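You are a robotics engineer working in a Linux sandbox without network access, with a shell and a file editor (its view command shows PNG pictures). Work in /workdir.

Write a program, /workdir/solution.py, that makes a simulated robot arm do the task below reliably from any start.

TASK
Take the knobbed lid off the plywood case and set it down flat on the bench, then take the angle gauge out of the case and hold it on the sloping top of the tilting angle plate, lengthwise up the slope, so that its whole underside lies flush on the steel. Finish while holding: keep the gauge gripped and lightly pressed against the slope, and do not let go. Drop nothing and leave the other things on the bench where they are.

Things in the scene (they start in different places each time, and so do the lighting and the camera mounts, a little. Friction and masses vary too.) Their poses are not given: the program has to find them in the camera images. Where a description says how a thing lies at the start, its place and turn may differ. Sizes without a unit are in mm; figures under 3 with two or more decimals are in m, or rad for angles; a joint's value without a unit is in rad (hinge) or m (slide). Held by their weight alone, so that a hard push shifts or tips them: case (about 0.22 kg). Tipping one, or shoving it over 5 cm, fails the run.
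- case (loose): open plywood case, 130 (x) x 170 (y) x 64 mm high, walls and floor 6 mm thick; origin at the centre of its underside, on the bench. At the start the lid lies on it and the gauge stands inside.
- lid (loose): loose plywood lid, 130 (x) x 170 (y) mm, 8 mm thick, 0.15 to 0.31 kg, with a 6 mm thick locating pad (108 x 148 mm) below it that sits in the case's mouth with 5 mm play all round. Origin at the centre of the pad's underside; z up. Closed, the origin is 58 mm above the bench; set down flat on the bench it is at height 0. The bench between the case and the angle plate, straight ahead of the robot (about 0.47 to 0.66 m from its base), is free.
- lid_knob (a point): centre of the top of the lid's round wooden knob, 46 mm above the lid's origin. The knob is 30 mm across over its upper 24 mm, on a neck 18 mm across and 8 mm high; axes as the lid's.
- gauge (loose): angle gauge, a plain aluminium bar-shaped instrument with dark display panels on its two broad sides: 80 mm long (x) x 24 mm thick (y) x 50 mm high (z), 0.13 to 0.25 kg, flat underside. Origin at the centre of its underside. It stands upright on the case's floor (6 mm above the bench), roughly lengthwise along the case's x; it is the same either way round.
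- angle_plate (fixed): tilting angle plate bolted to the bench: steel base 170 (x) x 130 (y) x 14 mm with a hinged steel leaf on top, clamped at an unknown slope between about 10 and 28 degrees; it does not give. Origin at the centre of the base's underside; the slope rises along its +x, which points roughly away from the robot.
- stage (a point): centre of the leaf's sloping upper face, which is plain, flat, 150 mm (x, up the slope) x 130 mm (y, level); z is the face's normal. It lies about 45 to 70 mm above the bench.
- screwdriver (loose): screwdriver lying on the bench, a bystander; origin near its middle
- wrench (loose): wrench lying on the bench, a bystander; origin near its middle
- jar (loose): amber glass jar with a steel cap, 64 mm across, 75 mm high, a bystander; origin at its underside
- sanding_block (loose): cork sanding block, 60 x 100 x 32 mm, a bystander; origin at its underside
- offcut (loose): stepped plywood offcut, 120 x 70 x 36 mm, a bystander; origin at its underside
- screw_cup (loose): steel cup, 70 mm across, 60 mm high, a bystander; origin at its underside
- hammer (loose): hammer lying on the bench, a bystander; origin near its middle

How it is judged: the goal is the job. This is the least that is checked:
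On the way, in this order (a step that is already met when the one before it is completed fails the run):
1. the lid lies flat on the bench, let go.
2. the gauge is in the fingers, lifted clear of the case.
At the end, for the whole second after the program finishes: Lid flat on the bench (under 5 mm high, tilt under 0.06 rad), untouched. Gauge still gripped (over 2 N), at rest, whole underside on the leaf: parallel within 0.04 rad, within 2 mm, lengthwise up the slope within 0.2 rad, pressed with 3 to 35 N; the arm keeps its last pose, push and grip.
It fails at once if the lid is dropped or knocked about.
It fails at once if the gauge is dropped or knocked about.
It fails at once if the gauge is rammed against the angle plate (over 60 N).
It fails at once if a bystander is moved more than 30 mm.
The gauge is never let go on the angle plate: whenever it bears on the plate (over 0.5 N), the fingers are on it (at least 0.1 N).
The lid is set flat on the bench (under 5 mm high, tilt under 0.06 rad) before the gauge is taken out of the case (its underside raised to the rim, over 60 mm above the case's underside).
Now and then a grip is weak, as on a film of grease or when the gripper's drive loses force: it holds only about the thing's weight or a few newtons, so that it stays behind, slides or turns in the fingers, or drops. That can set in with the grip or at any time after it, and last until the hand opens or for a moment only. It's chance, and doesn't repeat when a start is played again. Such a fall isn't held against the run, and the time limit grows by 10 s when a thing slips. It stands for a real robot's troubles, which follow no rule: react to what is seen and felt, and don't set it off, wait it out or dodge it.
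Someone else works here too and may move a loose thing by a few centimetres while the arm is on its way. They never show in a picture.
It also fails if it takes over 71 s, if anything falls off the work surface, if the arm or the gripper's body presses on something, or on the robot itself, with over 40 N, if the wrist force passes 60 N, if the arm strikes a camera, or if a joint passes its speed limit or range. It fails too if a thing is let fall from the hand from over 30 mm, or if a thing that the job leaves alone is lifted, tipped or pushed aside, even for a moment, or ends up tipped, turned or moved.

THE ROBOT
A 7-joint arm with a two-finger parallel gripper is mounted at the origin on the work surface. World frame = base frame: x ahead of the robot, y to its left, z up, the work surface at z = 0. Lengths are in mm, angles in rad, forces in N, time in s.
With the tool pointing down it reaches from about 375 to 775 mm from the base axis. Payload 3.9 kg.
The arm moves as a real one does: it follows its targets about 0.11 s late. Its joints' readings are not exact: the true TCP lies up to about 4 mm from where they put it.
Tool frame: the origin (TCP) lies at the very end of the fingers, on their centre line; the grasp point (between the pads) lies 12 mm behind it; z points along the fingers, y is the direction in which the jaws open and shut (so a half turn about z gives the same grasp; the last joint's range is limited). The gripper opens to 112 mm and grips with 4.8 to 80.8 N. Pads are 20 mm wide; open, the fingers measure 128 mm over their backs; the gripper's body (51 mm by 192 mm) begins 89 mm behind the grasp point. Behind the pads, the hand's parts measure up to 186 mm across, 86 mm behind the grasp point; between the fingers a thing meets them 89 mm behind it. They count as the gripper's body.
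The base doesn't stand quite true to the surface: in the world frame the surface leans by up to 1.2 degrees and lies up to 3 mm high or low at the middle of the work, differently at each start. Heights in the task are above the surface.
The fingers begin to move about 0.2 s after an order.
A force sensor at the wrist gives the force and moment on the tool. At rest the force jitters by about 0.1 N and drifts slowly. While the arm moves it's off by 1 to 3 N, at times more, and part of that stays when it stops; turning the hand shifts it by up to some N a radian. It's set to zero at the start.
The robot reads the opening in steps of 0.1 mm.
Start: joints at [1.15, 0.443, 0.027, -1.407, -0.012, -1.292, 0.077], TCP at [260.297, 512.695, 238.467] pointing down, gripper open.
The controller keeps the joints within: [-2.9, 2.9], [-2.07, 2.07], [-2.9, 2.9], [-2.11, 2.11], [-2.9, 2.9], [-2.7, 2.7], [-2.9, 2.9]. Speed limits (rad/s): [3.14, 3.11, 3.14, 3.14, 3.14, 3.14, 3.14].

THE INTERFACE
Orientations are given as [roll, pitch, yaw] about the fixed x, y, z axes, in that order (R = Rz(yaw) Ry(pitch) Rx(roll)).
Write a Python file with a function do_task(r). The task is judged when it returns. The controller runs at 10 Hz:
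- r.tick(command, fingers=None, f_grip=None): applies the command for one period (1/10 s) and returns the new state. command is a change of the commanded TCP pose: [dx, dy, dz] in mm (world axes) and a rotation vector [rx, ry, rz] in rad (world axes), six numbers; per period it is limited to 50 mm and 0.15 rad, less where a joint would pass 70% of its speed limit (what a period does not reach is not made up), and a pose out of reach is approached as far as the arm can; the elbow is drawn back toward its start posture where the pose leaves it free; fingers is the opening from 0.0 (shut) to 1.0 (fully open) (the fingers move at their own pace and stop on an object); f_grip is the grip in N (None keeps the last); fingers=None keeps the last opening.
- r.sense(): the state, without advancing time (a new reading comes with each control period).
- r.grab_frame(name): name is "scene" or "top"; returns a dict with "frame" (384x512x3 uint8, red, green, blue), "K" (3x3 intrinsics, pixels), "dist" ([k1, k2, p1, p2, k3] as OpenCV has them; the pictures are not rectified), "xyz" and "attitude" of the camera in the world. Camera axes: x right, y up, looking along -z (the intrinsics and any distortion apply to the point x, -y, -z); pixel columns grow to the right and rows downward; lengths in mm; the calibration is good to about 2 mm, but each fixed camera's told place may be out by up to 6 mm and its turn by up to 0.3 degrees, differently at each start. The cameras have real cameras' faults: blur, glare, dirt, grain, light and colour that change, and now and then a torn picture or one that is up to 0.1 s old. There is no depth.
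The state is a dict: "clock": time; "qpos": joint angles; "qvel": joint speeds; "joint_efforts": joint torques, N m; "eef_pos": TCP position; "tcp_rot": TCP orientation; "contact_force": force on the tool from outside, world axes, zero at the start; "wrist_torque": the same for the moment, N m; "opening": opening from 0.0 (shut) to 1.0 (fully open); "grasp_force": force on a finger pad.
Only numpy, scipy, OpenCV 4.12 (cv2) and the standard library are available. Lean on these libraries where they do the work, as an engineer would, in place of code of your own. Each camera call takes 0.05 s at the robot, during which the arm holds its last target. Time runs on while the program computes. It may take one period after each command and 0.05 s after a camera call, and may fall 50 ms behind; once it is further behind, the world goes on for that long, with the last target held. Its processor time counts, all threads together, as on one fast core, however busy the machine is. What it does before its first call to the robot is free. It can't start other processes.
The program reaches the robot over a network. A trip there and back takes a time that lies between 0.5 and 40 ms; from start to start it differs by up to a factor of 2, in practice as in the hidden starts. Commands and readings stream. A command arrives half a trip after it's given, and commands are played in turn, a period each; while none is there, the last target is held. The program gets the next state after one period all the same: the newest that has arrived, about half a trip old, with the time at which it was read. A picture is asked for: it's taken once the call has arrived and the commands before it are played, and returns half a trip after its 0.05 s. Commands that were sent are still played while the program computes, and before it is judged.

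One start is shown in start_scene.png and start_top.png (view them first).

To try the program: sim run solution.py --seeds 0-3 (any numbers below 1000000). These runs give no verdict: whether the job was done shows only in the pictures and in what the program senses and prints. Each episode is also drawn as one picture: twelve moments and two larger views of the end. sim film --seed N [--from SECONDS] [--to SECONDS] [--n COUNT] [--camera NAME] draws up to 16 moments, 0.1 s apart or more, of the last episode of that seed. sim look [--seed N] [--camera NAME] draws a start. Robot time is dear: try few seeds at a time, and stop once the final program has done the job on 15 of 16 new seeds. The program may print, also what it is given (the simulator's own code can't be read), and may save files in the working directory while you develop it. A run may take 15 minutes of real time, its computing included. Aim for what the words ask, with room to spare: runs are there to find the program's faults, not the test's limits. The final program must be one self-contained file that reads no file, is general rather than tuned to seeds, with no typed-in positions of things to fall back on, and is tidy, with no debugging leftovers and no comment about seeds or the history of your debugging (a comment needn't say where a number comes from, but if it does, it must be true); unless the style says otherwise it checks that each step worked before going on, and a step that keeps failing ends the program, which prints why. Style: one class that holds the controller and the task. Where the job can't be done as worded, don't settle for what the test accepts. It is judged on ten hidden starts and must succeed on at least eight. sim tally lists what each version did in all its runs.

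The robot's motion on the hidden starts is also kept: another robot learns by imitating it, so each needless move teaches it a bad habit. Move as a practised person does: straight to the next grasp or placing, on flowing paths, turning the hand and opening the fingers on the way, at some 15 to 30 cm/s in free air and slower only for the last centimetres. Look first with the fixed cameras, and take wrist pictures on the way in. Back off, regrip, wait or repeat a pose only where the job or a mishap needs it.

View /workdir/start_scene.png

View /workdir/start_top.png

```bash
cd /workdir; ls -la; sim --help; sim run --help; sim look --help; sim film --help; nproc; python -V
```

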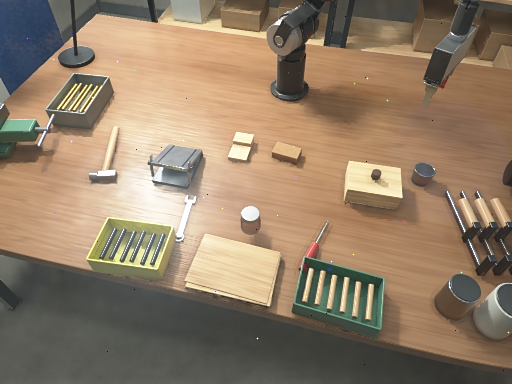

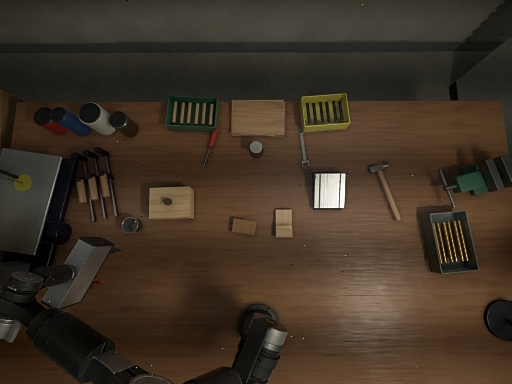

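```text
total 480
drwxr-xr-x  3 agent agent   4096 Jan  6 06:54 .
drwxr-xr-x 23 root  root    4096 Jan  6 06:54 ..
drwxr-xr-x  2 agent agent   4096 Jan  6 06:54 pics
-rw-r--r--  1 agent agent 244918 Jan  1  1970 start_scene.png
-rw-r--r--  1 agent agent 230347 Jan  1  1970 start_top.png
usage: sim [-h] {run,look,film,tally} ...

positional arguments:
  {run,look,film,tally}

options:
  -h, --help            show this help message and exit
usage: sim run [-h] [--seeds SEEDS] [--film] program

positional arguments:
  program

options:
  -h, --help     show this help message and exit
  --seeds SEEDS
  --film
usage: sim look [-h] [--seed SEED] [--camera CAMERA]

options:
  -h, --help       show this help message and exit
  --seed SEED
  --camera CAMERA
usage: sim film [-h] [--seed SEED] [--from START] [--to STOP] [--n N]
                [--camera CAMERA]

options:
  -h, --help       show this help message and exit
  --seed SEED
  --from START
  --to STOP
  --n N
  --camera CAMERA
4
Python 3.13.15
```

```bash
cd /workdir; ls pics; mkdir -p data dev; cat > dev/cap.py <<'E'
import numpy as np, pickle, time, os
def do_task(r):
    s=r.sense(); print(s)
    fr=[]
    for i in range(4):
        for n in ("top","scene"):
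            f=r.grab_frame(n); fr.append((n,f))
    for n,f in fr[:2]: print(n,{k:v for k,v in f.items() if k!='frame'})
    print(r.sense()['clock'], os.getcwd())
    pickle.dump(fr,open('/workdir/data/cap_%d.pkl'%int(time.time()*1000),'wb'))
E
sim run dev/cap.py --seeds 0-1; ls data pics; sim tally
```

```text
seed 0: ran (1.72 s)
  peaks (forces smoothed over 0.04 s; joint_speed as a share of its limit): {'wrist_N': 0.15, 'joint_speed': 0.0}
  printed:
    {'clock': 0.0, 'qpos': array([ 1.14988057,  0.44351943,  0.02753379, -1.40801146, -0.01209881,
           -1.29165783,  0.07704387]), 'qvel': array([-5.84257770e-04, -4.93048370e-04, -5.53663379e-04, -5.13381506e-04,
           -3.69148301e-05,  1.21465051e-03,  2.46586389e-04]), 'joint_efforts': array([-1.33234367e-01, -3.31479059e+01, -1.58306087e+00,  1.77780479e+01,
           -7.32958070e-01, -1.27793654e-02,  1.56363280e-02]), 'eef_pos': array([260.06910198, 512.40328312, 237.83676987]), 'tcp_rot': array([-3.14151480e+00,  1.43930235e-03,  1.10105820e+00]), 'contact_force': array([0., 0., 0.]), 'wrist_torque': array([-0.00343315, -0.00222069, -0.005164  ]), 'grasp_force': 0.0, 'opening': 1.0005173951828725}
    top {'K': array([[278.496,   0.   , 262.588],
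           [  0.   , 278.496, 192.428],
           [  0.   ,   0.   ,   1.   ]]), 'dist': array([0., 0., 0., 0., 0.]), 'xyz': array([ 369.54589267,  -33.50307554, 1215.76450179]), 'attitude': array([ 0.16891467,  0.00929531, -1.57810537])}
    scene {'K': array([[383.36,   0.  , 257.02],
           [  0.  , 383.36, 168.46],
           [  0.  ,   0.  ,   1.  ]]), 'dist': array([ 0.16, -0.22,  0.  ,  0.  ,  0.  ]), 'xyz': array([1406.47220591,  164.4948997 , 1056.85936071]), 'attitude': array([ 0.73373315, -0.01781546,  1.78752934])}
    0.4167 /workdir
seed 1: ran (1.72 s)
  peaks (forces smoothed over 0.04 s; joint_speed as a share of its limit): {'wrist_N': 0.15, 'joint_speed': 0.0}
  printed:
    {'clock': 0.0, 'qpos': array([ 1.14992388,  0.44352992,  0.02749937, -1.40804161, -0.01208641,
           -1.29159494,  0.07698849]), 'qvel': array([-5.36212291e-04,  7.96773938e-05,  8.36467052e-04,  1.15226778e-04,
            5.20294044e-04,  8.50693312e-04,  9.47184149e-06]), 'joint_efforts': array([-5.54793149e-01, -4.05657545e+01, -1.66354369e+00,  1.79233089e+01,
           -7.49637593e-01,  4.65555766e-02,  1.53580813e-02]), 'eef_pos': array([260.06130512, 512.41287152, 237.82051519]), 'tcp_rot': array([-3.14151549e+00,  1.41732919e-03,  1.10112271e+00]), 'contact_force': array([0., 0., 0.]), 'wrist_torque': array([ 0.00509589, -0.01165915,  0.00344948]), 'grasp_force': 0.0, 'opening': 1.0005173951828725}
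    top {'K': array([[278.496,   0.   , 262.588],
           [  0.   , 278.496, 192.428],
           [  0.   ,   0.   ,   1.   ]]), 'dist': array([0., 0., 0., 0., 0.]), 'xyz': array([ 371.21636682,   -8.3590837 , 1237.96929813]), 'attitude': array([ 0.16030926,  0.00167138, -1.59105405])}
    scene {'K': array([[383.36,   0.  , 257.02],
           [  0.  , 383.36, 168.46],
           [  0.  ,   0.  ,   1.  ]]), 'dist': array([ 0.16, -0.22,  0.  ,  0.  ,  0.  ]), 'xyz': array([1425.99185269,  153.68414725, 1001.0147476 ]), 'attitude': array([ 0.76582945, -0.00768764,  1.75457668])}
    0.4167 /workdir
2 run
data:
cap_1799218501466.pkl
cap_1799218501501.pkl

pics:
version 1, dev/cap.py: 2 runs, on seeds 0-1; peak wrist force 0 N, highest fall 0 mm, largest shift of a thing to be left alone 0 mm
The program as it stands hasn't run.
```

```bash
cd /workdir; cat > dev/cap.py <<'E'
import numpy as np, pickle, time, os
def do_task(r):
    fr=[]
    for i in range(4):
        for n in ("top","scene"):
            f=r.grab_frame(n); fr.append((n,f))
    k='%.3f'%fr[0][1]['xyz'][2]
    print('KEY',k)
    pickle.dump(fr,open('/workdir/data/k_%s.pkl'%k,'wb'))
E
mv data/cap_*466.pkl data/a.pkl; mv data/cap_*501.pkl data/b.pkl
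sim run dev/cap.py --seeds 2-15 > data/log.txt; 
cat > dev/ren.py <<'E'
import re,os,sys
t=open('/workdir/data/log.txt').read()
for s,k in re.findall(r'seed (\d+):.*?KEY (\S+)',t,re.S):
    os.rename(f'/workdir/data/k_{k}.pkl',f'/workdir/data/s{s}.pkl')
E
python dev/ren.py; python - <<'E'
import pickle,os,cv2,numpy as np
for n in 'ab':
    d=pickle.load(open(f'data/{n}.pkl','rb')); os.rename(f'data/{n}.pkl','data/s%d.pkl'%(0 if d[0][1]['xyz'][2]<1220 else 1))
for c,nm in ((0,'top'),(1,'scene')):
    ims=[pickle.load(open(f'data/s{s}.pkl','rb'))[c][1]['frame'] for s in range(16)]
    cv2.imwrite(f'pics/all_{nm}.png',np.vstack([np.hstack(ims[i*4:i*4+4]) for i in range(4)])[:,:,::-1])
E
ls data pics; sim look --seed 0 --camera top
```

View /workdir/pics/all_top.png

View /workdir/pics/all_scene.png

```text
data:
log.txt
s0.pkl
s1.pkl
s10.pkl
s11.pkl
s12.pkl
s13.pkl
s14.pkl
s15.pkl
s2.pkl
s3.pkl
s4.pkl
s5.pkl
s6.pkl
s7.pkl
s8.pkl
s9.pkl

pics:
all_scene.png
all_top.png
picture: /workdir/pics/look_1.png
```

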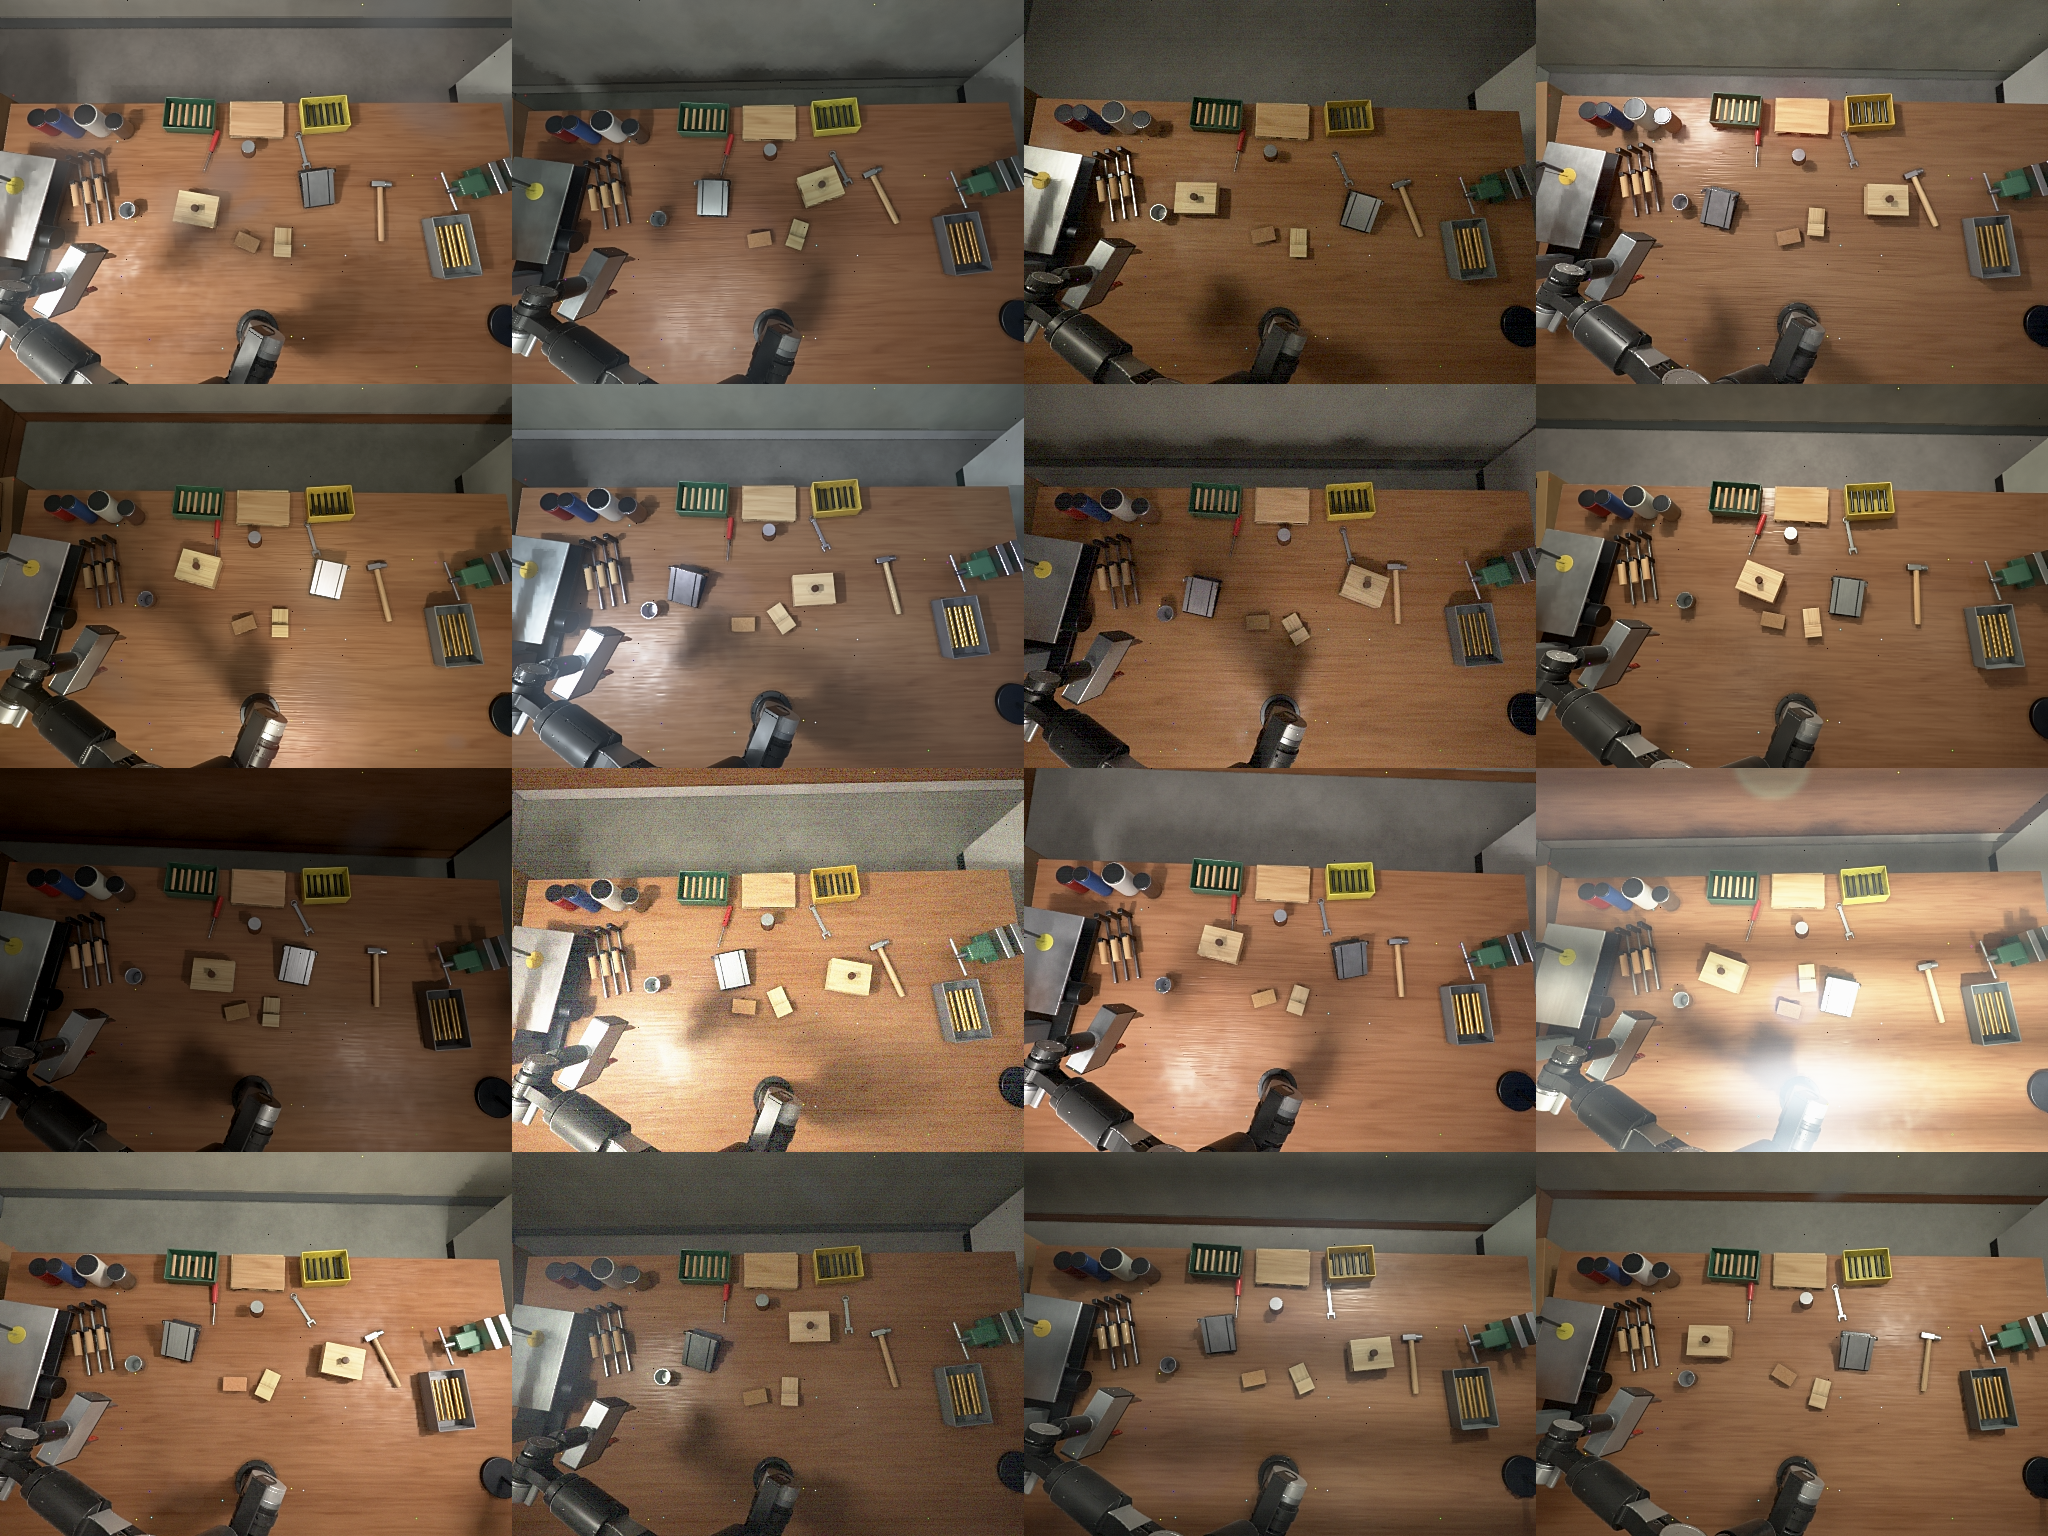

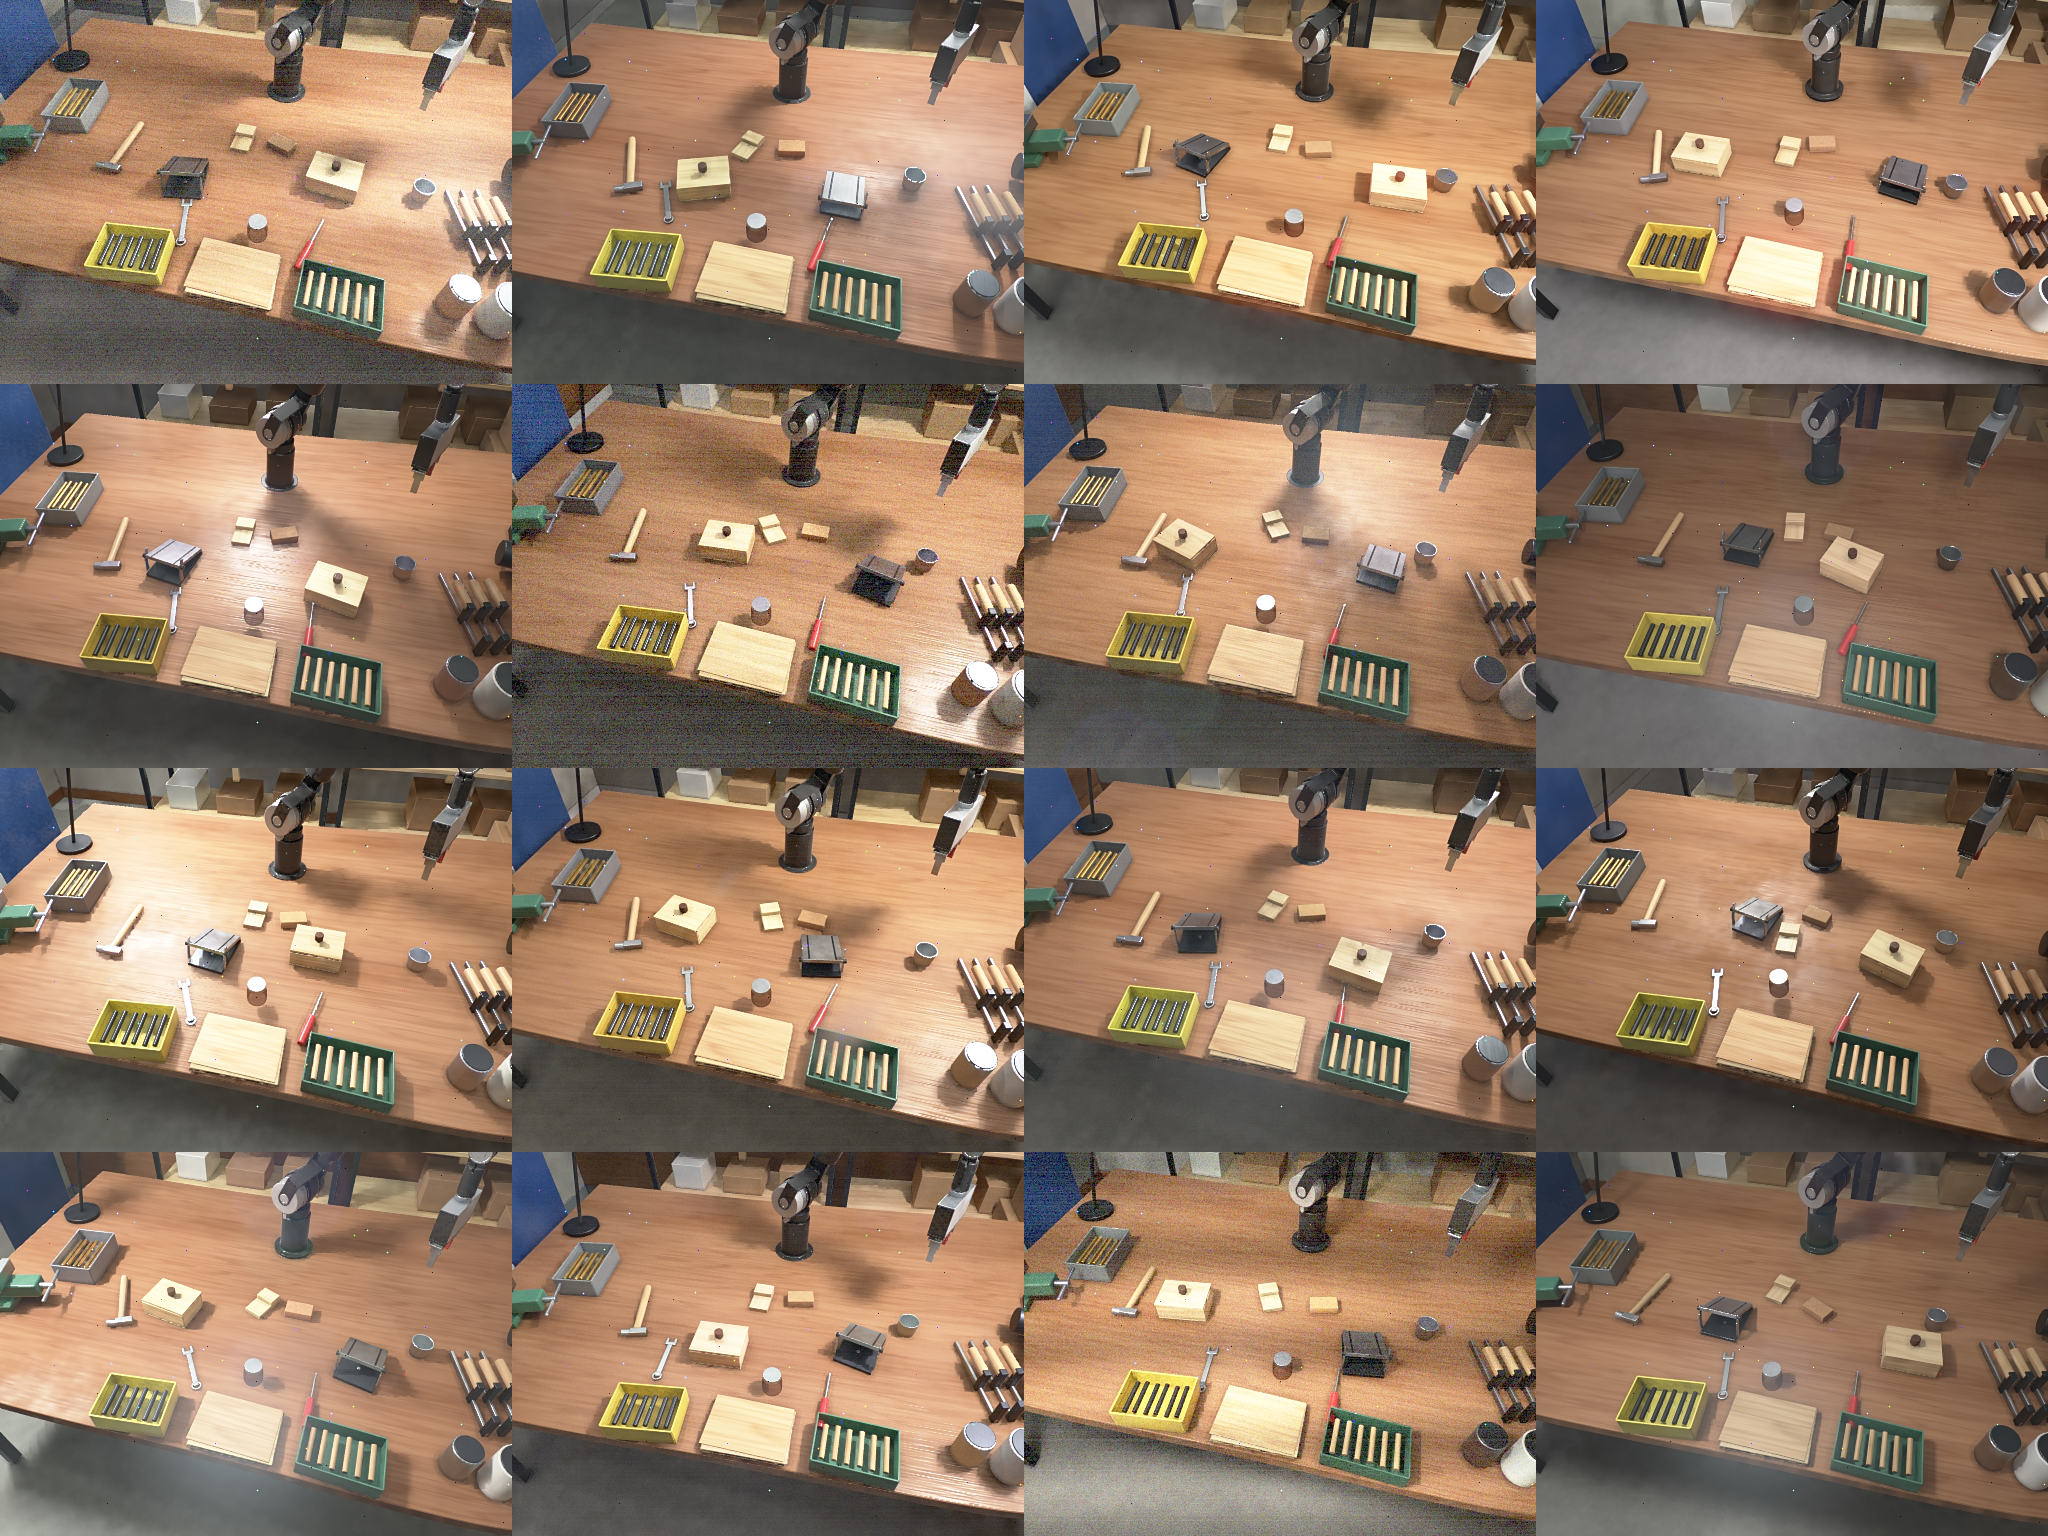

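```bash
cd /workdir; cat > dev/lib.py <<'E'
import pickle,cv2,numpy as np
from scipy.spatial.transform import Rotation as Rot
class Cam:
    def __init__(s,fs):
        f=fs[0]; s.K=f['K']; s.d=f['dist']; s.c=f['xyz']
        s.R=np.diag([1,-1,-1.])@Rot.from_euler('xyz',f['attitude']).as_matrix().T
        s.im=np.mean([g['frame'] for g in fs],0).astype(np.float32)
    def proj(s,P):
        q=(np.asarray(P,float)-s.c)@s.R.T
        x=q[...,:2]/q[...,2:]; r2=(x**2).sum(-1,keepdims=True)
        x=x*(1+s.d[0]*r2+s.d[1]*r2**2)
        return x*[s.K[0,0],s.K[1,1]]+s.K[:2,2]
    def ortho(s,z,x0,x1,y0,y1,st):
        X,Y=np.meshgrid(np.arange(x1,x0,-st),np.arange(y1,y0,-st),indexing='ij')
        uv=s.proj(np.stack([X,Y,X*0+z],-1)).astype(np.float32)
        return cv2.remap(s.im,uv[...,0],uv[...,1],cv2.INTER_CUBIC)
def load(s):
    d=pickle.load(open(f'/workdir/data/s{s}.pkl','rb'))
    return Cam([f for n,f in d if n=='top']),Cam([f for n,f in d if n=='scene'])
def save(n,ims,c):
    ims=list(ims)
    while len(ims)%c: ims.append(ims[0]*0)
    cv2.imwrite(f'/workdir/pics/{n}.png',np.vstack([np.hstack(ims[i:i+c]) for i in range(0,len(ims),c)])[:,:,::-1].clip(0,255).astype(np.uint8))
E
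cd dev; python - <<'E'
from lib import *
ims=[]
for s in range(16):
    t,c=load(s); o=t.ortho(30,300,850,-500,500,2); o=o*(130/o.mean())
    for x in (470,660): cv2.line(o,(200,(850-x)//2),(300,(850-x)//2),(0,255,0))
    cv2.line(o,(250,0),(250,300),(0,255,0))
    ims.append(o)
save('o',ims,4)
ims=[]
for s in (0,1,2,4,8,11):
    t,c=load(s)
    ims.append(cv2.resize(t.im[150:250,160:380],None,fx=4,fy=4,interpolation=cv2.INTER_CUBIC))
    ims.append(cv2.resize(c.im[120:220,150:400],None,fx=4,fy=4,interpolation=cv2.INTER_CUBIC))
save('z',ims[:8],2)
E
```

View /workdir/pics/o.png

View /workdir/pics/z.png

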